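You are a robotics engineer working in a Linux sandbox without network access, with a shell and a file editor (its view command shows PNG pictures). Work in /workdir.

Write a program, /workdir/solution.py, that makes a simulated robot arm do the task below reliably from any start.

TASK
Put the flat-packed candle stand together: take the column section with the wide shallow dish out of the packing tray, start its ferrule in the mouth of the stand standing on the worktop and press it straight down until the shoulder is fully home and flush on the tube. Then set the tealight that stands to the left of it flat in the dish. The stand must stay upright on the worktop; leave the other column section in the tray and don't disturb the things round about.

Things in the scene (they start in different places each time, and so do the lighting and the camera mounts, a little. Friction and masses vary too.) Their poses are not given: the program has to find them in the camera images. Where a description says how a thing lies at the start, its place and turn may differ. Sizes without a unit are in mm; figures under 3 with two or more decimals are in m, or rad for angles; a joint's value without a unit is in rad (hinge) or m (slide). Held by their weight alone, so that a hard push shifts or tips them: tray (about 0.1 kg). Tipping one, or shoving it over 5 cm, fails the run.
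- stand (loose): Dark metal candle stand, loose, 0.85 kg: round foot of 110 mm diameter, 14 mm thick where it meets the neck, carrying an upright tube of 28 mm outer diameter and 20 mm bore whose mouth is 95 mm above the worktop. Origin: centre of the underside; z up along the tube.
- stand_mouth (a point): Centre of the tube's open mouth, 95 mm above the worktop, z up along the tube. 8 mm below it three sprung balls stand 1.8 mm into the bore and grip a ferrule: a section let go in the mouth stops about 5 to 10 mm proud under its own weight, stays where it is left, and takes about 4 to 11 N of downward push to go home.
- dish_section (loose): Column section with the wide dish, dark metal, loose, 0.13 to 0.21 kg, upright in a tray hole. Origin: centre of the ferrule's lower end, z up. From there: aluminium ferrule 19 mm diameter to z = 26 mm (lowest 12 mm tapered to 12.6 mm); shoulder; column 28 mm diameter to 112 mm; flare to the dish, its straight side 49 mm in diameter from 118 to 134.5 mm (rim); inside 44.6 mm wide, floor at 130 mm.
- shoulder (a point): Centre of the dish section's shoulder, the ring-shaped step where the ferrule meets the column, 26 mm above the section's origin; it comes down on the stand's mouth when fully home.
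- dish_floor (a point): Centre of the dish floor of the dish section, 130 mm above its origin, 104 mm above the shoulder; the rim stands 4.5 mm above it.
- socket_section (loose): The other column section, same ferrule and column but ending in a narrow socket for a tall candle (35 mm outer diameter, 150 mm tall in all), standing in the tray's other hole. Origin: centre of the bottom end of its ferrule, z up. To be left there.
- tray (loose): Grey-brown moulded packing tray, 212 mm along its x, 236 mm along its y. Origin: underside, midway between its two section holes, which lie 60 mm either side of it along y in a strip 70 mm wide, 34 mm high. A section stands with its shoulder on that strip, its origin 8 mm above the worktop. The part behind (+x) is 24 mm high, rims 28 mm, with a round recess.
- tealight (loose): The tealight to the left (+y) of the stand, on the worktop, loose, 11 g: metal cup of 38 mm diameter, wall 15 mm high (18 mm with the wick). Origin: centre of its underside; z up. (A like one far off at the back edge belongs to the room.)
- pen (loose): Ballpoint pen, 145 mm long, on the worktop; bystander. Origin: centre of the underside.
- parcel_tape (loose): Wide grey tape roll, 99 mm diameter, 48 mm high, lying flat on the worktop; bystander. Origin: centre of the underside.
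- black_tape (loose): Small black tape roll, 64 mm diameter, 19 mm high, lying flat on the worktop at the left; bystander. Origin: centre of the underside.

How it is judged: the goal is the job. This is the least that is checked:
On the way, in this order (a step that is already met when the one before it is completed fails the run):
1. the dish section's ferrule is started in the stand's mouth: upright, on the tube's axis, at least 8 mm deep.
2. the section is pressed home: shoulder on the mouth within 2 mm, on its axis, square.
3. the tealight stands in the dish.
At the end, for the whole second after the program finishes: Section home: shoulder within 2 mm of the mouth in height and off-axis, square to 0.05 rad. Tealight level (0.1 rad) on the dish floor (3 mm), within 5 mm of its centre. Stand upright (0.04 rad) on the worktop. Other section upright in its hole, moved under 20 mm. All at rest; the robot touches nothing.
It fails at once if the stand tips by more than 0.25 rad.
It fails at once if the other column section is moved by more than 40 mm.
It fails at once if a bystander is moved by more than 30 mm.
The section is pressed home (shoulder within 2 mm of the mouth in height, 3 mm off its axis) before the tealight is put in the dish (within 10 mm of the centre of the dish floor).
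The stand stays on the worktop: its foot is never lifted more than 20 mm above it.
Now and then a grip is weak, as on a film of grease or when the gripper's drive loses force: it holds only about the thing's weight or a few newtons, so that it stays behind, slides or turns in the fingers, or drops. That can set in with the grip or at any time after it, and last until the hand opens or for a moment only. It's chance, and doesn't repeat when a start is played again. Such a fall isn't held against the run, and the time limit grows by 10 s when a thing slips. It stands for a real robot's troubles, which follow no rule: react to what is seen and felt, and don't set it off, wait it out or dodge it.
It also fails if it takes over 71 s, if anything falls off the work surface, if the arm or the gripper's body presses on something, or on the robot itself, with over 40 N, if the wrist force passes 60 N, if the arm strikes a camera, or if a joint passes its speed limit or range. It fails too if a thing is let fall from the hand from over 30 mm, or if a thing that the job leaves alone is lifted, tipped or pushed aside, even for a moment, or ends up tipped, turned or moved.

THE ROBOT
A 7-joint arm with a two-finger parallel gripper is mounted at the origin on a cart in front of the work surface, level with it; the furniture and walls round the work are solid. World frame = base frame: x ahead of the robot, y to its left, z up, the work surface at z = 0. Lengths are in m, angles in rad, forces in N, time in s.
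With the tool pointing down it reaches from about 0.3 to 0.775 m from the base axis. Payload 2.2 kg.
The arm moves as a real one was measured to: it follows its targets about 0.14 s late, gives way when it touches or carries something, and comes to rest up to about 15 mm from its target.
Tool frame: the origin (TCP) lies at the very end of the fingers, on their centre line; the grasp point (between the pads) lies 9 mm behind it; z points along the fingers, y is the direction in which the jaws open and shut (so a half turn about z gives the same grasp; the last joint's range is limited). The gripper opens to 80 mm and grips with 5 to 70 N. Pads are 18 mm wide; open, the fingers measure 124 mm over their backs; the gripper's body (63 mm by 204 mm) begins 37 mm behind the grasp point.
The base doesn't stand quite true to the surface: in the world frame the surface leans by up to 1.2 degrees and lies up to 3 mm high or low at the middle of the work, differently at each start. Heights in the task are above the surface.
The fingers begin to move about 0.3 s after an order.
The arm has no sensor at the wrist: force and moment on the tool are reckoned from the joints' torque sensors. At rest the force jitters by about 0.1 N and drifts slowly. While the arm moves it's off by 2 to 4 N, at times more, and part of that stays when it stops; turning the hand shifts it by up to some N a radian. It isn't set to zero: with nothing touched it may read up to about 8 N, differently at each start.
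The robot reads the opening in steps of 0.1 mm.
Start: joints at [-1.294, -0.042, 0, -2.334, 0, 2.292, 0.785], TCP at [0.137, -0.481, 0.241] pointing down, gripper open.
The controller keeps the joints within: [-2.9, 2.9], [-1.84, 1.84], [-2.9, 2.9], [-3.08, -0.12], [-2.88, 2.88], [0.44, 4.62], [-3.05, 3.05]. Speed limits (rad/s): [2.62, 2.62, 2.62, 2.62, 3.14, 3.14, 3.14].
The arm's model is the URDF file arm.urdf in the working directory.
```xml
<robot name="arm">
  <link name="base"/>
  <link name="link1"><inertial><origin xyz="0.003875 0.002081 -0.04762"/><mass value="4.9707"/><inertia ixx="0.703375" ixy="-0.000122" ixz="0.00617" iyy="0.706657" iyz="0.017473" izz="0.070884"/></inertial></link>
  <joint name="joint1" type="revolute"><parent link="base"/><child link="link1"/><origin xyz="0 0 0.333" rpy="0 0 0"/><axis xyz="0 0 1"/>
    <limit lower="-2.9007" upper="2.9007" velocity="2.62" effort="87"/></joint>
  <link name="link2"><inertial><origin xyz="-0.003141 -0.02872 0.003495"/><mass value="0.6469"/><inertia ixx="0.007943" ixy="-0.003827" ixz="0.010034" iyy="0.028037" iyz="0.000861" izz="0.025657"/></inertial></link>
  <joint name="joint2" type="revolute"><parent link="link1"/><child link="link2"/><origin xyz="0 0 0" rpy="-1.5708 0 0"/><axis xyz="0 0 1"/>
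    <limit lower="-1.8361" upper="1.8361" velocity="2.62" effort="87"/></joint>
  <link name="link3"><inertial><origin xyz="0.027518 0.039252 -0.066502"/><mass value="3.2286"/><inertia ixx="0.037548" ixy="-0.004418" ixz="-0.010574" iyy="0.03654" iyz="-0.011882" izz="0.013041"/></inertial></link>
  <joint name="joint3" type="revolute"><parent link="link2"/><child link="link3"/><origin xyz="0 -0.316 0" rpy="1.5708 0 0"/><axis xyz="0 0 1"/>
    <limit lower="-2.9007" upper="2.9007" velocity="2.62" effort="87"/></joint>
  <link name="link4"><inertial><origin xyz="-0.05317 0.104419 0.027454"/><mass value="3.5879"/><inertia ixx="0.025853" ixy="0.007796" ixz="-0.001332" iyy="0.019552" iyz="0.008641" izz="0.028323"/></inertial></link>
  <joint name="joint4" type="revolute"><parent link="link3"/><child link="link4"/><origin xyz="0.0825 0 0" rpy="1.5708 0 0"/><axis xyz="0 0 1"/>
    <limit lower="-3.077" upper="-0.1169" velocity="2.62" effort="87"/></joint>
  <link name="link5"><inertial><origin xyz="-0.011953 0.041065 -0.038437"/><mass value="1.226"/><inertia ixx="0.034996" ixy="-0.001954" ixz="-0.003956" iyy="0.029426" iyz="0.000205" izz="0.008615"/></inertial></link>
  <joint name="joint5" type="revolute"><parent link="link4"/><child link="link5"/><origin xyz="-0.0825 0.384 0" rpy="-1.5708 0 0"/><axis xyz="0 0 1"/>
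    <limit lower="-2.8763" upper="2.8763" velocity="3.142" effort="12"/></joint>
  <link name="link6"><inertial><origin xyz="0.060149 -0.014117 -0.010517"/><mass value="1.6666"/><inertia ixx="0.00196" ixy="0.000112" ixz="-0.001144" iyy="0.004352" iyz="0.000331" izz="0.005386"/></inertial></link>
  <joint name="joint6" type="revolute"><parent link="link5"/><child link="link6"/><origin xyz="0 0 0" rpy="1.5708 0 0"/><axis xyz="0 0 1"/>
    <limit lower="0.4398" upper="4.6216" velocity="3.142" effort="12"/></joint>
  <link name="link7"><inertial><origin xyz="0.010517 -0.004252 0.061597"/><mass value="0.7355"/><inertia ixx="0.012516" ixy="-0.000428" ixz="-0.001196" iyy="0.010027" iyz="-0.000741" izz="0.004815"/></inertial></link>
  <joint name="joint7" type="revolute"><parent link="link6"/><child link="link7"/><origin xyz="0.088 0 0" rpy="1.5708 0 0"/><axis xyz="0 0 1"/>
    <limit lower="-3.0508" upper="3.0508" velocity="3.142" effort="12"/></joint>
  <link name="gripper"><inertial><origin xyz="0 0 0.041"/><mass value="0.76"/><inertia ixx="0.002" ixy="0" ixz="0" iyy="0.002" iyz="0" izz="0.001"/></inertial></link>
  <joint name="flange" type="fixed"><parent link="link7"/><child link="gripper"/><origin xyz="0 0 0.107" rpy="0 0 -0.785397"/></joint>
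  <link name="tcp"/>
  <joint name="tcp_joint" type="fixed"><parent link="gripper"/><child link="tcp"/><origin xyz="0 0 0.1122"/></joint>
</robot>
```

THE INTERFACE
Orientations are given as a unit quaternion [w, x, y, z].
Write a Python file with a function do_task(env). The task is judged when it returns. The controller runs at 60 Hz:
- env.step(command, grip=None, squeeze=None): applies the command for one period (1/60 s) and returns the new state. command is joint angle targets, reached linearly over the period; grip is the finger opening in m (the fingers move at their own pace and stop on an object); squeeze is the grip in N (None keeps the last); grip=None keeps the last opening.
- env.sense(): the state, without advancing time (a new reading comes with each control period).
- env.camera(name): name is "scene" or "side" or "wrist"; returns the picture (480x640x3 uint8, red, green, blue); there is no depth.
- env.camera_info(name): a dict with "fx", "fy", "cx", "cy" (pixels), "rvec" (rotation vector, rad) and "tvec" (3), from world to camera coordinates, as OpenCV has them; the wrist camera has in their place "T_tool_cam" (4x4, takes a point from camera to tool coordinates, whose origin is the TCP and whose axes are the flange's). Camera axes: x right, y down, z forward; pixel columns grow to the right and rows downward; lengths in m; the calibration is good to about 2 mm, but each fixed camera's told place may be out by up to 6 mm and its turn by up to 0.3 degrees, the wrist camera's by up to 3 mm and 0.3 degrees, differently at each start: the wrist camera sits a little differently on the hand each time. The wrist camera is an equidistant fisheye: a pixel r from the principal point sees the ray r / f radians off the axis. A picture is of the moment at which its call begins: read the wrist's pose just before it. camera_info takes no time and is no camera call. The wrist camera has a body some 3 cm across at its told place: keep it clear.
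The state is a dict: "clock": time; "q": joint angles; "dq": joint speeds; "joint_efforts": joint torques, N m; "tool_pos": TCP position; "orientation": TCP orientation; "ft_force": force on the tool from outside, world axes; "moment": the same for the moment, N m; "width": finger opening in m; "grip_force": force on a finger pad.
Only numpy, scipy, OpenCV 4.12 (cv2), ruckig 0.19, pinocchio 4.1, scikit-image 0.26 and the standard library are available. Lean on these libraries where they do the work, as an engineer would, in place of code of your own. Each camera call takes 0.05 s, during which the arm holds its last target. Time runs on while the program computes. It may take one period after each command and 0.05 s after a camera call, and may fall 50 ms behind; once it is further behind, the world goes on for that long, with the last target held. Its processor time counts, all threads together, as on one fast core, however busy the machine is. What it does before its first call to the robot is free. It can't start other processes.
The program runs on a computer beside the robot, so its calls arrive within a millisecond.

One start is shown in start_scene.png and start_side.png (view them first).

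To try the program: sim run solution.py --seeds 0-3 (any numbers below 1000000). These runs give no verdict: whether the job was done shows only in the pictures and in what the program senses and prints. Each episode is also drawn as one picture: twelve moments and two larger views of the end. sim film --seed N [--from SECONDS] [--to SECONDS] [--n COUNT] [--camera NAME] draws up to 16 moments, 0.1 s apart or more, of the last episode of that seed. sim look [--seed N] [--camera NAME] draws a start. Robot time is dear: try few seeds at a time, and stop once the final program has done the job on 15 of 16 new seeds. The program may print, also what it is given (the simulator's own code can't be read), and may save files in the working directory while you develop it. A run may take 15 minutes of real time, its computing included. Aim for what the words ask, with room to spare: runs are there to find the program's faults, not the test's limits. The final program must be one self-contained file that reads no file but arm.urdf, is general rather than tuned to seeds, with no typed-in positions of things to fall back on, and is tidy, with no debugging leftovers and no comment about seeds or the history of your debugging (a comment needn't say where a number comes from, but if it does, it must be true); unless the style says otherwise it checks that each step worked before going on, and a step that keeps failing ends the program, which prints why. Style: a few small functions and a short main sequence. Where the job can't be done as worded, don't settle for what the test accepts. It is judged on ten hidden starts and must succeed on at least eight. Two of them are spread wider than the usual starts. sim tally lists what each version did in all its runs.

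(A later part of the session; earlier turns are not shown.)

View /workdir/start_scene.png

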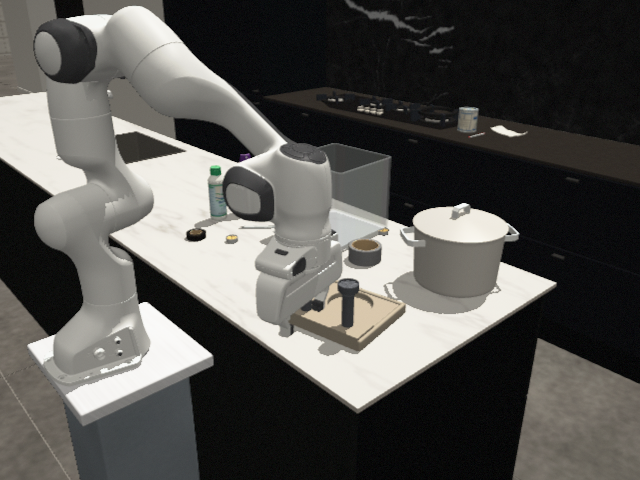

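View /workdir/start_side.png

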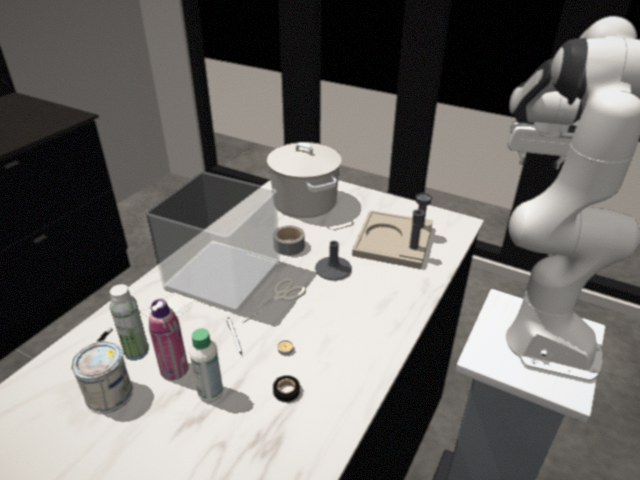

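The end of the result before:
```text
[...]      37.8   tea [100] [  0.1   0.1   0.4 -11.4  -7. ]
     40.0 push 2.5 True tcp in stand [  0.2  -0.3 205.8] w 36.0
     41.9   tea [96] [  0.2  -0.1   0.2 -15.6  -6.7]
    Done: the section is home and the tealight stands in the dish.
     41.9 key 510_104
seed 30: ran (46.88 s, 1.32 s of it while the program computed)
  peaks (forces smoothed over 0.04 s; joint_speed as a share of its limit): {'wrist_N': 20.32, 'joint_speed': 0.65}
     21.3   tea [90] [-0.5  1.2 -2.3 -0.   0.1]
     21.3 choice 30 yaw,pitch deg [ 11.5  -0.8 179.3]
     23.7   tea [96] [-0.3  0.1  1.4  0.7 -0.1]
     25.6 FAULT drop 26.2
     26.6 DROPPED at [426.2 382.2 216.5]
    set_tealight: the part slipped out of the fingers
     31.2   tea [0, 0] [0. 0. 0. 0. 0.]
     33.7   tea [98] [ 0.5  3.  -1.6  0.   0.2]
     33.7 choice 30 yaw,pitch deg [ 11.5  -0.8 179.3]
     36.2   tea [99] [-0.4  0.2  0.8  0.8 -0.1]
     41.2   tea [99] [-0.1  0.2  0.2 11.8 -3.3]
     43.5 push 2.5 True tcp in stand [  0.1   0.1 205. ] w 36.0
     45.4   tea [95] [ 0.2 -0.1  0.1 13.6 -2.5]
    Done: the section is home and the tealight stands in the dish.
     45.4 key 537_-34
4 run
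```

```bash
cd /workdir; python3 - <<'E'
import pickle,cv2,numpy as np
V=pickle.load(open(f'data/r_517_36.pkl','rb'))[2];W=pickle.load(open(f'data/r_438_-113.pkl','rb'))[2]
cv2.imwrite('m0.png',np.hstack([cv2.resize(v[-1][1][...,::-1],None,fx=1.5,fy=1.5) for v in(V,W)]))
E
```

View /workdir/m0.png

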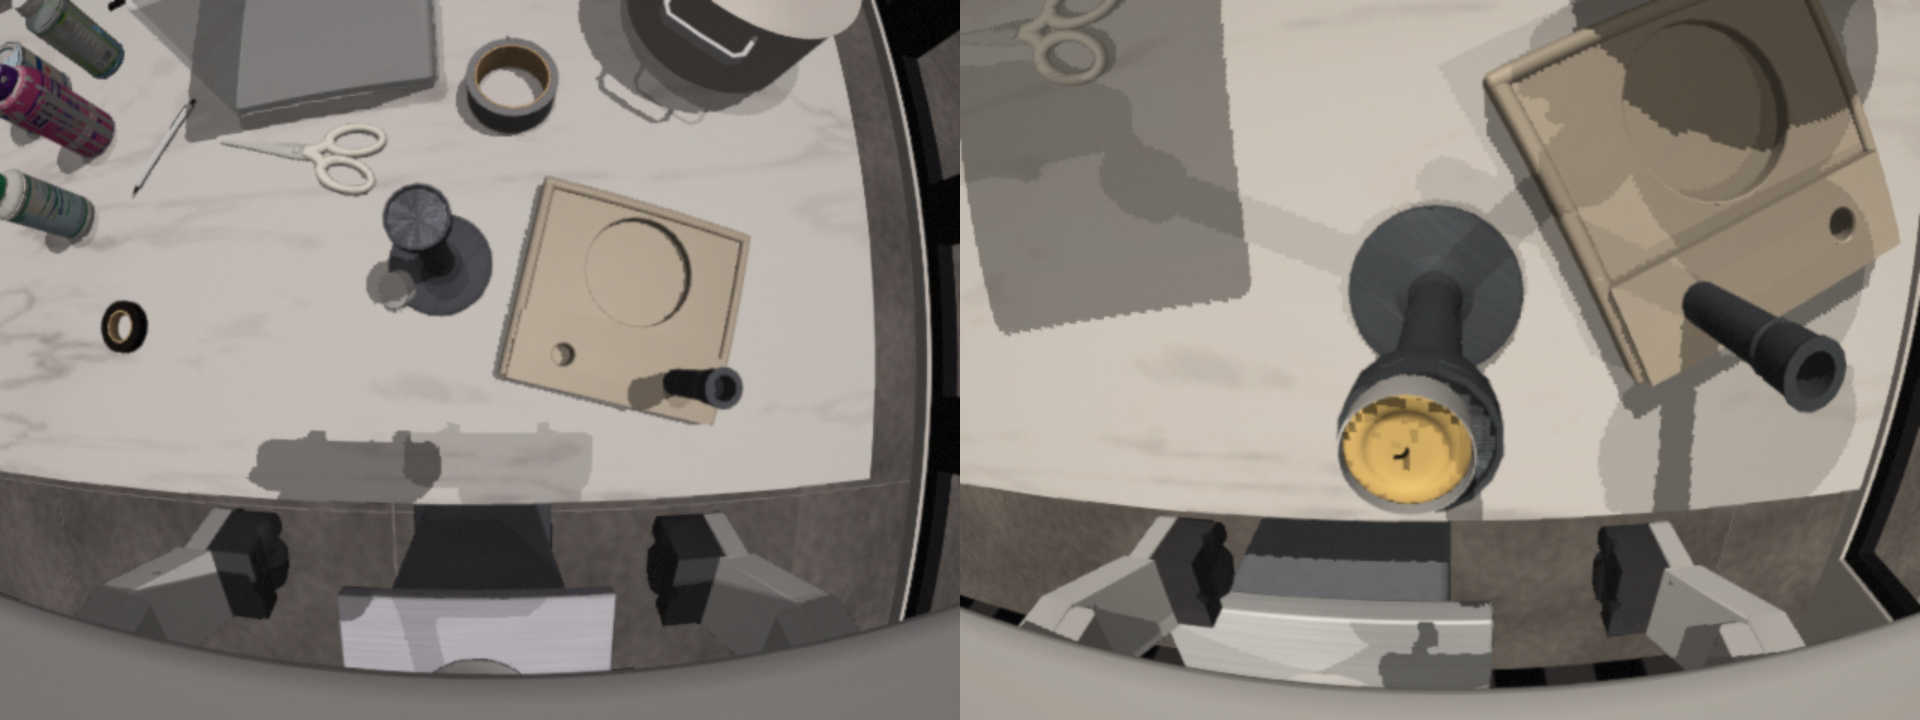

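```bash
cd /workdir; cat solution.py; awk 'length>110' solution.py
```

```bash
cd /workdir; echo "[(SECTION,1.3,2.1,'drop')]" > drop.txt; sim run drop.py --seeds 31-34 | grep -v -e printed -e ' fit ' -e ' tea '
```

```text
"""Assemble the candle stand: dish section into the stand's tube, then the tealight into the dish.

The parts are found in one overview from the wrist camera and then measured by fitting their
outlines to close views. Poses are 4x4 matrices; a part's frame has z along its axis.
"""
from collections import namedtuple
from contextlib import suppress
from itertools import product

import cv2
import numpy as np
import pinocchio as pin
import ruckig
from scipy import ndimage
from scipy.optimize import least_squares
from scipy.spatial.transform import Rotation
from skimage.feature import peak_local_max

cv2.setNumThreads(1)
inv, norm = np.linalg.inv, np.linalg.norm

DT = 1 / 60
TRIES = 5
MODEL = pin.buildModelFromUrdf("arm.urdf")
DATA = MODEL.createData()
TCP, FLANGE = MODEL.getFrameId("tcp"), MODEL.getFrameId("gripper")

# The arm's own behaviour, fitted to recorded motions and wrist pictures.
JOINT_OFFSET = np.array([0, -1.1, 5.3, 0.2, 2.8, 4.3, 3.0]) * 1e-3
JOINT_STIFFNESS = np.diag([40, 30, 50, 25, 35, 25, 10.0])
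FLANGE_STIFFNESS = np.diag([400, 400, 400, 15, 15, 15.0])
FRICTION = np.array([0.9, 1.2, 0.6, 0.8, 1.0, 0.42, 0.36])
PUSH_STIFFNESS = 1200.0

# Heights above each part's origin.
MOUTH, SHOULDER, DISH_FLOOR, RIM, SOCKET_TOP, WAX = 0.095, 0.026, 0.130, 0.1345, 0.150, 0.012
IN_TRAY, HOME = 0.008, MOUTH - SHOULDER
TRAVEL = 0.24  # fingertips above everything on the worktop

View = namedtuple("View", "image tool")
Part = namedtuple("Part", "pieces shade width grip_height squeeze", defaults=(0, 0, 0))


class Failure(Exception):
    """A step did not work."""


# ---------------------------------------------------------------- geometry

def frame(x=0.0, y=0.0, z=0.0, *turn):
    """Pose from a shift and, optionally, a rotation vector."""
    pose = np.eye(4)
    pose[:3, 3] = x, y, z
    if turn:
        pose[:3, :3] = pin.exp3(np.array(turn, float))
    return pose


def downward(yaw=0.0, pitch=0.0):
    """Tool pose that points down, turned by yaw and leaning out by pitch."""
    return frame(0, 0, 0, *Rotation.from_euler("ZYX", [yaw, -pitch, np.pi]).as_rotvec())


def apply(pose, points):
    return points @ pose[:3, :3].T + pose[:3, 3]


def lean(pose):
    """Angle between a pose's z axis and its parent's."""
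    return np.arccos(min(1.0, pose[2, 2]))


def revolve(*profiles):
    """Convex pieces of a turned part, as points; each profile lists (radius, height) in mm."""
    angle = np.linspace(0, 2 * np.pi, 48, endpoint=False)
    ring = np.c_[np.cos(angle), np.sin(angle), np.ones(48)] / 1000
    return [np.vstack([ring * (r, r, z) for r, z in profile]) for profile in profiles]


# A part's shade weighs red, green and blue so that the part comes out darker than its background.
BLUE_GREY, YELLOW = (1, 0.2, -0.4), (-0.5, -0.5, 1)
STAND = Part(revolve([(55, 0.5), (55, 6), (20, 14)], [(14, 14), (14, 95)]), BLUE_GREY)
SECTION = Part(revolve([(14, 26), (14, 112)], [(14, 112), (24.4, 118), (24.4, 134.5)]),
               BLUE_GREY, 0.049, 0.115, 60)
TEALIGHT = Part(revolve([(17.9, 11.5)], [(18.3, 15)]), YELLOW, 0.038, 0.007, 20)  # wax, cup's mouth


# ---------------------------------------------------------------- arm

def tool_pose(q):
    pin.framesForwardKinematics(MODEL, DATA, q)
    return DATA.oMf[TCP].homogeneous


def jacobian(q, link=TCP):
    return pin.computeFrameJacobian(MODEL, DATA, q, link, pin.LOCAL_WORLD_ALIGNED)


def twist(start, goal):
    return np.r_[goal[:3, 3] - start[:3, 3], pin.log3(goal[:3, :3] @ start[:3, :3].T)]


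def between(start, goal, share):
    step = share * twist(start, goal)
    pose = frame(0, 0, 0, *step[3:]) @ start
    pose[:3, 3] = start[:3, 3] + step[:3]
    return pose


def solve_ik(goal, q):
    """Joints for a pose close to that of q; while moving, the elbow is drawn upright."""
    for _ in range(2):
        J = jacobian(q)
        J_inv = np.linalg.pinv(J, 1e-3)
        step = J_inv @ twist(tool_pose(q), goal)
        upright = -norm(step) * q * [0, 0, 3, 0, 1, 0, 0]
        q = q + step + upright - J_inv @ J @ upright
    return q


def joint_path(goal, q, steps):
    """The joints along a straight move from q to goal."""
    start, path = tool_pose(q), [q]
    for share in np.linspace(0, 1, steps + 1)[1:]:
        path.append(solve_ik(between(start, goal, share), path[-1]))
    return np.array(path)


class Arm:
    """Straight-line motion, with feedback that takes out the arm's lag, sag and friction."""

    def __init__(self, env):
        self.env, self.state = env, env.sense()
        self.q, self.dq, self.integral = self.joints(), np.zeros(7), np.zeros(7)
        self.opening, self.squeeze, self.load = 0.08, 20, None
        self.views = []

    def joints(self):
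        return self.state["q"] + JOINT_OFFSET

    def pose(self):
        return tool_pose(self.joints())

    def target(self):
        return tool_pose(self.q)

    def step(self, goal, soft_axis=None, force=0.0):
        """Track goal for one period; along soft_axis the hand acts as a spring preloaded by force."""
        q = solve_ik(goal, self.q)
        dq, error = (q - self.q) / DT, self.q - self.joints()
        command = q - JOINT_OFFSET + 0.11 * dq + 0.012 * (dq - self.dq) / DT
        torque = np.zeros(7)
        if soft_axis is not None:
            J, axis = jacobian(q), np.r_[soft_axis, 0, 0, 0]
            behind = axis @ J @ error
            give = np.linalg.pinv(J) @ axis * behind
            command, error = command - give, error - give
            torque = J.T @ axis * (PUSH_STIFFNESS * behind + force)
        torque += FRICTION * np.tanh((dq + 2 * error) / 0.008)
        self.integral = np.clip(self.integral + 10 * DT * np.clip(error, -0.01, 0.01), -0.08, 0.08)
        J = jacobian(q, FLANGE)
        command += 1.6 * error + self.integral + 0.09 * (dq - self.state["dq"])
        command += np.linalg.solve(JOINT_STIFFNESS + J.T @ FLANGE_STIFFNESS @ J, torque)
        command = np.clip(command, MODEL.lowerPositionLimit + 0.01, MODEL.upperPositionLimit - 0.01)
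        self.q, self.dq = q, dq
        self.state = self.env.step(command, grip=self.opening, squeeze=self.squeeze)

    def wait(self, seconds):
        goal = self.target()
        for _ in range(round(seconds / DT)):
            self.step(goal)

    def move(self, goal, speed=0.45, settle=0.15):
        """Go straight to goal, more slowly if a joint would pass two thirds of its top speed."""
        start = self.target()
        way = twist(start, goal)
        length = max(norm(way[:3]), 0.3 * norm(way[3:]), 1e-4)
        least_time = 8 * np.max(abs(np.diff(joint_path(goal, self.q, 8), axis=0)) / MODEL.velocityLimit)
        request, path = ruckig.InputParameter(1), ruckig.Trajectory(1)
        request.target_position = [length]
        request.max_velocity = [min(speed, 0.66 * length / (least_time + 1e-6))]
        request.max_acceleration, request.max_jerk = [2.2 * speed], [10 * speed]
        ruckig.Ruckig(1).calculate(request, path)
        for t in np.arange(DT, path.duration + DT + settle, DT):
            self.step(between(start, goal, path.at_time(min(t, path.duration))[0][0] / length))
        self.check_load()

    def push(self, axis, reach, force, speed):
        """Advance along axis until the given force resists; tell whether it did within reach."""
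        start, forces, resisted = self.target(), [], False
        for t in np.arange(0, (reach + force / PUSH_STIFFNESS + 0.01) / speed, DT):
            travel = speed * (t - 0.06 * np.tanh(t / 0.06))
            self.step(frame(*axis * travel) @ start, axis)
            forces.append(-axis @ self.state["ft_force"])
            resisted = len(forces) > 20 and np.mean(forces[-4:]) - np.median(forces[8:20]) > force
            reached = axis @ twist(start, self.pose())[:3]
            if resisted or reached > reach or self.state["width"] < 0.02:
                break
        stop = frame(*axis * reached) @ start
        self.q, self.dq = solve_ik(stop, self.q), np.zeros(7)
        for preload in np.linspace(PUSH_STIFFNESS * (travel - reached), 1.0, 15 * resisted):
            self.step(stop, axis, preload)
        self.check_load()
        return resisted

    def fingers(self, opening):
        """Move the fingers and wait until they have stopped."""
        self.opening = opening
        self.wait(0.4)
        for _ in range(20):
            width = self.state["width"]
            self.wait(0.07)
            if abs(self.state["width"] - width) < 0.0003:
                break

    def grip(self, part):
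        self.squeeze, self.load = part.squeeze, part
        self.fingers(0.0)
        if abs(self.state["width"] - part.width) > 0.005:
            self.release()
            raise Failure("the fingers did not close on the part")

    def release(self):
        part, self.load = self.load, None
        self.fingers(part.width + 0.024)

    def check_load(self):
        """If the fingers have shut on nothing, get them clear and report the loss."""
        if self.load and self.state["width"] < self.load.width - 0.006:
            self.fingers(0.0)
            if self.state["width"] < 0.008:
                self.load = None
                self.rise(TRAVEL)
                self.opening = 0.08
                raise Failure("the part slipped out of the fingers")

    def rise(self, height):
        self.move(frame(z=max(0.0, height - self.target()[2, 3])) @ self.target(), settle=0)

    def look(self):
        self.state = self.env.sense()
        self.views.append(View(self.env.camera("wrist").astype(np.float32), self.pose()))
        return self.views[-1]


# ---------------------------------------------------------------- measuring by outlines

NARROW, WIDE = (4, 3, 2, 2), (16, 10, 6, 3, 2, 2)  # pixels searched for an edge, round by round


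class Camera:
    """The fisheye on the wrist."""

    def __init__(self, info):
        self.focal, self.centre = np.array([info["fx"], info["fy"]]), np.array([info["cx"], info["cy"]])
        self.mount = np.array(info["T_tool_cam"])
        self.hidden = np.zeros((480, 640), np.uint8)  # where the gripper is in the picture
        self.hidden[330:, :240] = self.hidden[330:, 380:] = self.hidden[430:] = 1

    def project(self, pose, points):
        """Pixels of points given in a frame whose pose in the camera's frame is known."""
        p = apply(pose, points)
        r = np.hypot(p[..., 0], p[..., 1]) + 1e-9
        return self.centre + self.focal * p[..., :2] * (np.arctan2(r, p[..., 2]) / r)[..., None]

    def pixels(self, view, points):
        return self.project(inv(view.tool @ self.mount).astype(np.float32), points)

    def aimed(self, x, y, z, yaw, pitch):
        """Tool pose that puts the camera at a point."""
        pose = downward(yaw, pitch)
        return frame(*((x, y, z) - apply(pose, self.mount[:3, 3]))) @ pose


def sample(image, pixels):
    return cv2.remap(image, pixels.astype(np.float32), None, cv2.INTER_LINEAR)


def outline(camera, part, pose):
    """Points of the part on its visible outline, with their outward normals in the picture."""
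    points, normals, cover = [], [], np.zeros_like(camera.hidden)
    for piece in part.pieces:
        pixels = camera.project(pose, piece)
        hull = cv2.convexHull(pixels.astype(np.float32), returnPoints=False)[:, 0]
        cover += cv2.fillPoly(np.zeros_like(cover), [np.round(pixels[hull]).astype(np.int32)], 1)
        hull = np.r_[hull, hull[0]]
        arc = np.r_[0, np.cumsum(norm(np.diff(pixels[hull], axis=0), axis=1))]
        stations = np.arange(0, arc[-1], 4.0) + [[-1], [0], [1]]
        before, at, after = np.dstack([np.interp(stations, arc, c, period=arc[-1]) for c in piece[hull].T])
        tangent = camera.project(pose, after) - camera.project(pose, before)
        points.append(at)
        normals.append(tangent[:, ::-1] * (1, -1) / (norm(tangent, axis=1, keepdims=True) + 1e-9))
    points, normals = np.vstack(points), np.vstack(normals)
    pixels = camera.project(pose, points)
    beside = lambda mask, by: ndimage.map_coordinates(mask, (pixels + by * normals).T[::-1], order=0, cval=9)
    # The wax shows only where it lies behind the cup's mouth; other parts show all their pieces.
    free = beside(cover, -1.0) == 2 if part is TEALIGHT else beside(cover, 2.5) == 0
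    free &= beside(camera.hidden, 2.5) == 0
    if free.sum() < 8:
        raise Failure("a part is out of the camera's sight")
    return points[free], normals[free]


def find_edges(image, pixels, normals, reach):
    """The strongest dark-to-light edge within reach along each normal, and whether there is one."""
    offsets = np.arange(-reach - 0.5, reach + 0.6, 0.25)
    profiles = sample(image, pixels[:, None] + normals[:, None] * offsets[:, None])
    slope = 4 * ndimage.gaussian_filter1d(profiles, 2.5, axis=1, order=1, mode="nearest")
    best = slope.argmax(axis=1)
    found = (best > 1) & (best < len(offsets) - 2) & (slope.max(axis=1) > 3)
    edge = offsets[best] + 0.33  # edges show a third of a pixel inside the true outline
    return pixels + normals * edge[:, None], found


def fit(camera, sightings, poses_of, spread, reaches=WIDE):
    """Adjust parameters, expected within spread of zero, until the outlines match the pictures.

    sightings lists (part, view) and poses_of(parameters) each one's pose in the camera's frame.
    Returns the parameters and, for each sighting, the share of its outline that lies on an edge.
    """
    images = [view.image @ np.float32(part.shade) for part, view in sightings]
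    x = np.zeros(len(spread))

    def misses(x):
        return [np.sum((camera.project(pose, points) - edges) * normals, axis=1) * found
                for pose, (points, normals, edges, found) in zip(poses_of(x * spread), matches)]

    for reach in reaches:
        matches = []
        for (part, _), image, pose in zip(sightings, images, poses_of(x * spread)):
            points, normals = outline(camera, part, pose)
            matches.append((points, normals, *find_edges(image, camera.project(pose, points), normals, reach)))
        weight = 2 / np.hypot(reach, 3 * np.concatenate(misses(x)))
        x = least_squares(lambda x: np.r_[weight * np.concatenate(misses(x)), x], x, method="lm", max_nfev=2).x
    return x * spread, [np.mean(match[3] & (abs(miss) < 1)) for match, miss in zip(matches, misses(x))]


def measure(camera, view, part, guesses, shift=(0.004, 0.004, 0.004), tilt=0.003):
    """The part's pose in the world, refined from the guess that fits best."""
    def change(x):
        return frame(z=part.grip_height) @ frame(*x, 0) @ frame(z=-part.grip_height)

    best = (0.0, None)
    for reaches, guess in product((NARROW, WIDE), guesses):
        seen = inv(view.tool @ camera.mount) @ guess
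        x, (match,) = fit(camera, [(part, view)], lambda x: [seen @ change(x)], np.r_[shift, tilt, tilt], reaches)
        best = max(best, (match, guess @ change(x)), key=lambda result: result[0])
        if match > 0.85:
            break
    if best[0] < 0.5:
< truncated lines 351-442 >
...),
                      lattice((-0.038, 0, 0.038), (0.03, 0.06, 0.085, 0.11), (-0.042, -0.09)),
                      lattice((0.075, 0.098), (0.005, 0.028), (-0.07, -0.11))])
    points = [apply(tool_pose(q), np.vstack([half, half * (1, -1, 1)]))]
    ball = np.delete(lattice(*[(-1, 0, 1)] * 3), 13, axis=0)
    ball = 0.056 * ball / norm(ball, axis=1, keepdims=True)
    for joint, centre in ((5, (0, 0, 0)), (5, (0, 0.07, 0)), (7, (0, 0, 0)), (7, (0, 0, 0.07))):
        points.append(apply(DATA.oMi[joint].homogeneous, ball + centre))
    return np.vstack(points)


def clutter(camera, views, points):
    """For each point, 0 if some view sees bare worktop through it or under it; up to 1 if none does."""
    result = 1.0 * (points[..., 2] < TRAVEL) * (points[..., 0] > GRID[0, 0, 0] + 0.04)
    for view in views:
        grey = view.image.min(axis=2) * (1 - camera.hidden)
        dark = (0.8 - cv2.erode(grey, np.ones((5, 5))) / np.percentile(grey[:330:8, ::8], 70)) / 0.6
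        for share in (0, 0.33, 0.67, 1):
            seen = 1 - sample(1 - np.clip(dark, 0, 1), camera.pixels(view, points * (1, 1, share)))
            result = np.minimum(result, seen ** 2)
    return result


def top_grasp(part, yaw=0.0, pitch=0.0):
    """Tool pose in an upright part's frame; a leaning hand stays higher by its pads' low corner."""
    return frame(z=part.grip_height + 0.008 * abs(np.sin(pitch))) @ downward(yaw, pitch)


# ---------------------------------------------------------------- the job

class Job:
    """What is known of the scene, and the steps that act on it."""

    def __init__(self, env):
        self.arm, self.camera = Arm(env), Camera(env.camera_info("wrist"))
        self.stand_top = MOUTH

    def standing(self, place, height=0.0):
        return self.surface @ frame(*place, height)

    def look_from(self, *camera_pose):
        self.arm.move(self.camera.aimed(*camera_pose))
        return self.arm.look()

    def look_over(self):
        """A picture of the whole reach of the arm."""
        self.arm.rise(TRAVEL)
        return self.look_from(0.41, -0.02, 0.58, 0, 0.35)

    def survey(self):
        """Find the parts; fit them, the worktop's lean and the camera's mount to several views."""
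        camera = self.camera
        view = self.look_over()
        stand, tealight = find_stand(camera, view), find_tealight(camera, view)
        dish, self.socket = find_sections(camera, view)
        sightings = [(STAND, view), (SECTION, view), (TEALIGHT, view),
                     (STAND, self.look_from(*stand + (0.02, 0.04), 0.33, 1.0, 0.05)),
                     (SECTION, self.look_from(*dish + (0.0, 0.01), 0.34, 0.9, 0.35)),
                     (SECTION, self.look_from(*dish + (0.074, -0.008), 0.28, 0, 0))]

        def model(x):
            surface = frame(0.5, 0, *x[6:9], 0) @ frame(-0.5)
            return (camera.mount @ frame(*x[:6]), surface, surface @ frame(*stand + x[9:11]),
                    surface @ frame(*dish + x[11:13], IN_TRAY), surface @ frame(*tealight + x[13:15]))

        def poses_of(x):
            mount, _, *poses = model(x)
            pose_of = dict(zip(map(id, (STAND, SECTION, TEALIGHT)), poses))
            return [inv(view.tool @ mount) @ pose_of[id(part)] for part, view in sightings]

        spread = np.array([0.002] * 3 + [0.003] * 3 + [0.004, 0.012, 0.012] + [0.02] * 6)
        x, match = fit(camera, sightings, poses_of, spread)
        if min(match[3], max(match[4:])) < 0.6:
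            raise Failure("the close views do not match the parts' shapes")
        camera.mount, self.surface, self.stand, self.section, self.tealight = model(x)

    def roomiest(self, grasps, costs):
        """Which tool pose keeps hand and wrist clearest of the things about, given each one's own cost."""
        arm = self.arm
        joints = np.array([joint_path(grasp, arm.q, 5)[-1] for grasp in grasps])
        points = np.array([hull_points(q, arm.opening) for q in joints])
        costs = costs + clutter(self.camera, arm.views, points).sum(axis=1)
        margin = np.minimum(joints - MODEL.lowerPositionLimit, MODEL.upperPositionLimit - joints)
        ruled_out = (margin.min(axis=1) < 0.12) | (apply(inv(self.surface), points)[..., 2].min(axis=1) < 0)
        posts = ((self.stand[:2, 3], 0.025, self.stand_top), (self.socket, 0.018, IN_TRAY + SOCKET_TOP),
                 ((0, 0), 0.11, 0.45))  # the last is the robot's own base
        for place, radius, top in posts:
            gap = np.maximum(norm(points[..., :2] - place, axis=2) - radius, points[..., 2] - top)
            costs += np.sum(np.maximum(0, 2.5 - gap / 0.01) ** 2, axis=1)
            ruled_out |= gap.min(axis=1) < 0
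        if ruled_out.all():
            raise Failure("there is no room for the hand")
        return np.argmin(np.where(ruled_out, np.inf, costs))

    def pick(self, part, pose, grasp):
        """Go to the grasp, given in the frame of the part at pose, and grip it."""
        self.arm.move(pose @ grasp, speed=0.07, settle=0)
        self.arm.grip(part)
        self.held = inv(self.arm.pose()) @ pose

    def measure_held(self, view, slides):
        """Measure how the part sits in the fingers; it may have slid down since it was gripped."""
        guesses = [view.tool @ self.held @ frame(z=-slide) for slide in slides]
        self.held = inv(view.tool) @ measure(self.camera, view, self.arm.load, guesses, (0.002, 0.002, 0.004), 0.04)

    def carry(self, goal):
        """Move the hanging section to goal, round the socket section if that is in the way."""
        start = self.arm.target()
        way = (goal - start)[:2, 3]
        share = np.clip((self.socket - start[:2, 3]) @ way / (way @ way), 0, 1)
        gap = start[:2, 3] + share * way - self.socket
        if norm(gap) < 0.055:
            self.arm.move(frame(*gap * (0.065 / norm(gap) - 1)) @ between(start, goal, share), settle=0)
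        self.arm.move(goal)

    def fetch_section(self):
        """Lift the section out of the tray; if the grip feels weak, put it back for a fresh one."""
        arm, up = self.arm, self.surface[:3, 2]
        self.pick(SECTION, self.section, top_grasp(SECTION))
        grasp = arm.target()
        arm.move(frame(*0.118 * up) @ grasp, speed=0.25, settle=0)
        if arm.state["grip_force"] < SECTION.squeeze / 4:
            arm.move(frame(*0.05 * up) @ grasp, speed=0.15)
            arm.push(-up, 0.05, force=4, speed=0.04)
            arm.release()
            raise Failure("the grip is weak")

    def fetch_fallen_section(self):
        """Grip the lying section by its dish with a leaning hand, lift it and turn it upright."""
        arm = self.arm
        level = np.arctan2(self.section[2, 1], self.section[2, 0])  # the turn that levels the jaws
        pose = self.section @ frame(0, 0, 0, 0, 0, level)
        slant, flip, _ = lattice((0.6, 0.8, 1.0), (0, np.pi), 0).T
        grasps = [frame(0, 0, 0.126, 0, a, 0) @ downward(b) @ frame(z=0.009) for a, b in zip(slant, flip)]
        grasp = grasps[self.roomiest([pose @ grasp for grasp in grasps], 3 * slant)]
        arm.move(frame(z=TRAVEL) @ pose @ grasp, speed=0.3, settle=0)
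        arm.move(frame(z=0.04) @ pose @ grasp, speed=0.25)
        if arm.push(-self.surface[:3, 2], 0.038, force=6, speed=0.035):
            raise Failure("something is in the fingers' way")
        self.pick(SECTION, pose, grasp)
        arm.rise(0.3)
        self.measure_held(arm.look(), [0])
        turns = [frame(0, 0, 0, 0, 0, yaw) @ inv(self.held) for yaw in np.arange(0, 2 * np.pi, 0.4)]
        swings = np.array([norm(twist(arm.target(), turn)[3:]) for turn in turns])
        self.held = inv(turns[self.roomiest([self.stand @ frame(z=HOME) @ turn for turn in turns], swings)])
        arm.move(self.stand @ frame(z=0.18) @ inv(self.held), speed=0.25, settle=0)

    def start_ferrule(self):
        """Bring the section over the stand and start its ferrule in the mouth."""
        arm, above = self.arm, self.stand @ frame(z=MOUTH + 0.028)
        if arm.load is None:
            if lean(self.section) > 0.8:
                self.fetch_fallen_section()
            elif norm((self.section - self.stand)[:2, 3]) > 0.02:
                self.fetch_section()
            else:
                return
        self.carry(above @ frame(-0.04) @ inv(self.held))
        view = arm.look()
        with suppress(Failure):  # a leaning hand sees little; the earlier measurements then stand
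            self.measure_held(view, (0, 0.005, 0.01, 0.015))
            self.stand = measure(self.camera, view, STAND, [self.stand], (0.004, 0.004, 1e-4), 1e-4)
        arm.move(self.stand @ frame(z=MOUTH + 0.025) @ inv(self.held), speed=0.12)
        if arm.push(-self.surface[:3, 2], 0.025 + 0.011, force=6, speed=0.03):
            arm.move(frame(z=0.04) @ arm.target(), speed=0.1)
            raise Failure("the ferrule does not enter the mouth")

    def locate_section(self, guesses):
        """Measure the upright section from above."""
        self.arm.move(frame(z=RIM + 0.04) @ guesses[0] @ downward(), speed=0.25)
        self.section = measure(self.camera, self.arm.look(), SECTION, guesses)

    def refind_section(self):
        """If the section has left the hand, find it in the tray, in the stand or lying."""
        if self.arm.load:
            return
        camera, view = self.camera, self.look_over()
        in_stand = [self.stand @ frame(z=HOME + proud) for proud in (0.007, 0)]
        with suppress(Failure):
            place = find_sections(camera, view)[0]
            return self.locate_section([self.standing(place, IN_TRAY)])
        with suppress(Failure):
            measure(camera, view, SECTION, in_stand, (0.002, 0.002, 0.002))
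            return self.locate_section(in_stand)
        guesses = [self.surface @ guess for guess in find_fallen(camera, self.arm.views[0], view)]
        self.section = measure(camera, view, SECTION, guesses, (0.01, 0.01, 0.01), 0.1)
        for side in (0.06, -0.04):
            view = self.look_from(*apply(self.section, np.array([0, 0, 0.09]))[:2] + (side, 0), 0.34, 0, 0.15)
            self.section = measure(camera, view, SECTION, [self.section], (0.005, 0.005, 0.005), 0.05)

    def press_home(self):
        """Press the section down, let go and see whether the shoulder is on the tube."""
        arm, home = self.arm, self.stand @ frame(z=HOME)
        self.stand_top = HOME + RIM
        if arm.load is None:
            self.pick(SECTION, self.section, top_grasp(SECTION))
        stopped = False
        with suppress(Failure):  # a section that leaves the fingers now stays in the tube
            stopped = arm.push(-self.surface[:3, 2], 0.02, force=20, speed=0.02)
            arm.release()
        arm.rise(home[2, 3] + RIM + 0.04)
        self.section = home
        self.locate_section([home @ frame(z=proud) for proud in (0, 0.005, 0.01)])
        proud = (inv(home) @ self.section)[2, 3]
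        if not stopped or proud > 0.0015:
            raise Failure(f"the section is not pressed home ({proud * 1000:.1f} mm proud)")

    def fetch_tealight(self):
        """Lift the tealight, with the hand turned and leaning to where there is room."""
        arm = self.arm
        clear = frame(z=max(TRAVEL - self.tealight[2, 3], 0.05))
        arm.opening = TEALIGHT.width + 0.02
        arm.move(clear @ self.tealight @ downward())
        self.tealight = measure(self.camera, arm.look(), TEALIGHT, [self.tealight], (0.005, 0.005, 0.005))
        yaw, pitch, _ = lattice(np.arange(-1.6, 2.5, 0.2), (-0.25, 0, 0.25), 0).T
        grasps = [top_grasp(TEALIGHT, *turn) for turn in zip(yaw, pitch)]
        grasp = grasps[self.roomiest([self.tealight @ grasp for grasp in grasps], 0.3 * abs(yaw) + 5 * abs(pitch))]
        arm.move(clear @ self.tealight @ grasp, settle=0)
        arm.move(frame(z=0.04) @ self.tealight @ grasp, speed=0.3)
        self.tealight = measure(self.camera, arm.look(), TEALIGHT, [self.tealight])
        self.pick(TEALIGHT, self.tealight, grasp)
        arm.rise(TRAVEL)

    def tealight_is_set(self):
        off = inv(self.section @ frame(z=DISH_FLOOR)) @ self.tealight
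        return norm(off[:2, 3]) < 0.0042 and abs(off[2, 3]) < 0.002 and lean(off) < 0.07

    def set_tealight(self):
        """Carry the tealight to the dish, set it down and see whether it lies flat."""
        arm, floor = self.arm, self.section @ frame(z=DISH_FLOOR)
        if self.tealight_is_set():
            return
        if arm.load is None:
            self.fetch_tealight()
        arm.move(floor @ frame(z=0.022) @ inv(self.held))
        self.measure_held(arm.look(), (0, 0.004))
        arm.move(floor @ frame(z=0.011) @ inv(self.held), speed=0.05)
        arm.push(-self.surface[:3, 2], 0.011 + 0.002, force=2.5, speed=0.015)
        arm.release()
        arm.move(frame(z=0.045) @ arm.target(), speed=0.15)
        self.tealight = measure(self.camera, arm.look(), TEALIGHT, [floor], tilt=0.1)
        if not self.tealight_is_set():
            raise Failure("the tealight is not flat in the dish")

    def refind_tealight(self):
        """If the tealight has left the hand, find it on the dish or else on the worktop."""
        if self.arm.load:
            return
        floor = self.section @ frame(z=DISH_FLOOR)
        view = self.look_over()
        try:
            on_dish = measure(self.camera, view, TEALIGHT, [floor], tilt=0.05)
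        except Failure:
            self.tealight = self.standing(find_tealight(self.camera, view))
            return
        self.arm.move(floor @ frame(z=0.055) @ downward(), speed=0.3)
        self.tealight = measure(self.camera, self.arm.look(), TEALIGHT, [floor, on_dish], tilt=0.1)


def attempt(step, recover=None):
    """Run a step until it works, calling recover before each further try."""
    for tries in range(TRIES):
        try:
            if tries and recover:
                recover()
            return step()
        except Failure as why:
            print(f"{step.__name__}: {why}")
    raise Failure(f"{step.__name__} failed {TRIES} times")


def do_task(env):
    job = Job(env)
    try:
        attempt(job.survey)
        attempt(job.start_ferrule, job.refind_section)
        attempt(job.press_home)
        attempt(job.set_tealight, job.refind_tealight)
        print("Done: the section is home and the tealight stands in the dish.")
    except Failure as why:
        print("Giving up:", why)
            matches.append((points, normals, *find_edges(image, camera.project(pose, points), normals, reach)))
        x = least_squares(lambda x: np.r_[weight * np.concatenate(misses(x)), x], x, method="lm", max_nfev=2).x
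        x, (match,) = fit(camera, [(part, view)], lambda x: [seen @ change(x)], np.r_[shift, tilt, tilt], reaches)
        self.held = inv(view.tool) @ measure(self.camera, view, self.arm.load, guesses, (0.002, 0.002, 0.004), 0.04)
        grasp = grasps[self.roomiest([self.tealight @ grasp for grasp in grasps], 0.3 * abs(yaw) + 5 * abs(pitch))]
```

```text
seed 31: ran (33.25 s, 2.27 s of it while the program computed)
  peaks (forces smoothed over 0.04 s; joint_speed as a share of its limit): {'wrist_N': 4.6, 'joint_speed': 0.66}
      7.2 survey [array([586.7, -92.8,  -0.1]), array([ 392.7, -247.4,    2.9]), array([526.8, 255.4,   0.4])] [ 376. -368.]
      9.6 FAULT drop 11.1
     11.4 DROPPED at [ 452.1 -181.8  237.2]
    start_ferrule: the part slipped out of the fingers
     14.6   sec [15, 14, 15, 11] [ 1.9 -1.   0.8 -0.3 -0.3]
     14.6   sec [50, 32, 59, 27, 45, 31, 51, 43] [ -7.9  -4.8  -2.5 -15.6  26. ]
     16.4   sec [57, 57] [ -2.4   2.7  -0.4  22.8 -53.7]
     17.5   sec [64, 70] [  8.    6.1   2.6  -3.6 -65.3]
    start_ferrule: there is no room for the hand
     19.4   sec [15, 11, 15, 16] [ 3.2 -2.4  1.7 -0.2 -0.3]
     19.4   sec [43, 28, 57, 30, 46, 33, 45, 37] [ -6.   -3.9  -3.3 -20.7  30.5]
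     21.3   sec [59, 59] [ -1.1   3.   -0.4  19.4 -23.5]
     22.4   sec [69, 71] [  8.4   6.1   2.7  -0.9 -69.7]
    start_ferrule: there is no room for the hand
     24.2   sec [15, 16, 15, 13] [ 3.1 -1.7  1.4 -0.1 -0.4]
     24.2   sec [50, 35, 55, 26, 46, 30, 37, 38] [ -6.   -4.1  -3.1 -11.9  20.8]
     26.0   sec [63, 60] [ -1.    3.   -0.5  16.7 -25.8]
     27.1   sec [46, 69] [  8.    6.6   2.7  -9.4 -61.2]
    start_ferrule: there is no room for the hand
     28.9   sec [11, 11, 15, 11] [ 2.  -1.2  1.2 -0.  -0.1]
     28.9   sec [50, 31, 53, 36, 46, 35, 41, 34] [ -6.3  -4.1  -2.9 -10.9  20.2]
     30.6   sec [59, 58] [ -2.6   3.   -0.3  13.7 -34.2]
     31.7   sec [48, 70] [  9.4   6.7   2.1  -8.5 -67.2]
    start_ferrule: there is no room for the hand
    Giving up: start_ferrule failed 5 times
     31.7 key 587_-93
seed 32: stopped at 20.36 s: the arm or the gripper's body pressed on something with over 40 N (gripper body/arm wrist3 on pot_c10) (20.36 s, 0.74 s of it while the program computed)
  peaks (forces smoothed over 0.04 s; joint_speed as a share of its limit): {'wrist_N': 43.57, 'joint_speed': 0.63}
      7.3 survey [array([516.3, -27.3,   1.7]), array([ 499.3, -343.8,   10. ]), array([528. , 269.2,   1.3])] [ 462. -228.]
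      9.7 FAULT drop 11.0
     11.4 DROPPED at [ 511.2 -295.   241.8]
    start_ferrule: the part slipped out of the fingers
     14.2   sec [7, 0, 9, 0] [ 2.2 -0.4  0.3  0.  -0.3]
     14.2   sec [30, 51, 26, 94] [  4.3   9.    0.1 -50.3  52.2]
     16.1   sec [95] [  -1.    -0.6   -0.2  -38.  -103.8]
     17.2   sec [89] [-0.1  0.3  0.  -4.   8.7]
     17.2 choice 4 yaw,pitch deg [ 50.2  35.2 180. ]
     20.3 key 516_-27
seed 33: ran (52.59 s, 1.02 s of it while the program computed)
  peaks (forces smoothed over 0.04 s; joint_speed as a share of its limit): {'wrist_N': 20.43, 'joint_speed': 0.65}
      7.1 survey [array([491.1, 115.7,   1.9]), array([ 538.1, -146.3,   10.2]), array([501.1, 263. ,   1.1])] [ 528. -268.]
      9.4 FAULT drop 11.1
     11.4 DROPPED at [484.4  26.  242.4]
    start_ferrule: the part slipped out of the fingers
     14.3   sec [9, 11, 11, 11] [ 0.2  3.1  0.9  0.6 -0.1]
     14.3   sec [94] [ 1.1  1.1 -5.7 -9.6 69.9]
     16.0   sec [95] [  0.8   0.5   0.  -16.1 -28.6]
     17.1   sec [97] [ -3.1   0.2   0.2   4.2 -62.7]
     17.1 choice 4 yaw,pitch deg [125.3  36.3 180. ]
     23.0 push 6 False tcp in stand [-147.2   45.4   20.7] w 80.0
     25.5   sec [35, 68] [-1.8  0.2  1.   5.3 -9.1]
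     25.5 choice 13 yaw,pitch deg [ 116.7  -46.5 -178.3]
     29.0   sec [86] [-0.   0.1 -0.6 -0.3 -3.2]
     29.0   stand [0, 0] [0. 0. 0. 0. 0.]
     31.6 push 6 False tcp in stand [ -1.8   3.8 203. ] w 48.1
     33.6 push 20 True tcp in stand [ -2.2   3.5 188.1] w 48.1
     38.6   sec [91] [-0.7 -0.5 -0.5 -1.3  0.2]
     39.8 choice 32 yaw,pitch deg [  34.4    0.8 -179.7]
     49.2 push 2.5 True tcp in stand [ -0.3  -0.3 205.2] w 36.6
    Done: the section is home and the tealight stands in the dish.
     51.1 key 491_116
seed 34: ran (53.95 s, 1.13 s of it while the program computed)
  peaks (forces smoothed over 0.04 s; joint_speed as a share of its limit): {'wrist_N': 20.65, 'joint_speed': 0.65}
      7.4 survey [array([445.8,  25.8,  -2.1]), array([ 444.4, -323.8,    4.9]), array([371.2, 252.3,  -1.2])] [ 412. -202.]
      9.9 FAULT drop 11.5
     11.8 DROPPED at [ 471.4 -211.2  238.4]
    start_ferrule: the part slipped out of the fingers
     15.8   sec [25, 26, 26, 26] [-1.6 -1.7 -0.2  0.  -0. ]
     15.8   sec [36, 93] [-11.8  -0.1  -8.   -0.2  65.5]
     17.6   sec [85, 85] [-8.6 -0.4 -4.2 14.  18.7]
     18.7   sec [81, 81] [ -3.5   0.3  -1.8 -21.2 -70.5]
     18.7 choice 0 yaw,pitch deg [ 117.2  -50.8 -180. ]
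     24.5 push 6 False tcp in stand [  82.9 -311.9   43.9] w 80.0
     26.9   sec [83, 84] [ 1.7  0.1  0.2 -5.5 62. ]
     26.9 choice 5 yaw,pitch deg [ 114.9   30.6 -179.5]
     30.9   sec [91] [ 0.2 -0.6 -0.7  9.1  5.2]
     30.9   stand [87] [ 0.2 -0.6 -0.  -0.  -0. ]
     33.5 push 6 False tcp in stand [  3.   -5.5 202.5] w 48.1
     35.4 push 20 True tcp in stand [  2.5  -5.1 187.6] w 48.1
     40.2   sec [87] [-0.7  1.1  0.   0.7  1.2]
     41.7 choice 29 yaw,pitch deg [   0.     0.2 -179.8]
     50.6 push 2.5 True tcp in stand [ -0.2   0.8 205.1] w 36.6
    Done: the section is home and the tealight stands in the dish.
     52.5 key 446_25
seed 31 drawn, picture: /workdir/pics/film_73_31.png
seed 32 drawn, picture: /workdir/pics/film_73_32.png
seed 33 drawn, picture: /workdir/pics/film_73_33.png
seed 34 drawn, picture: /workdir/pics/film_73_34.png
4 run
```

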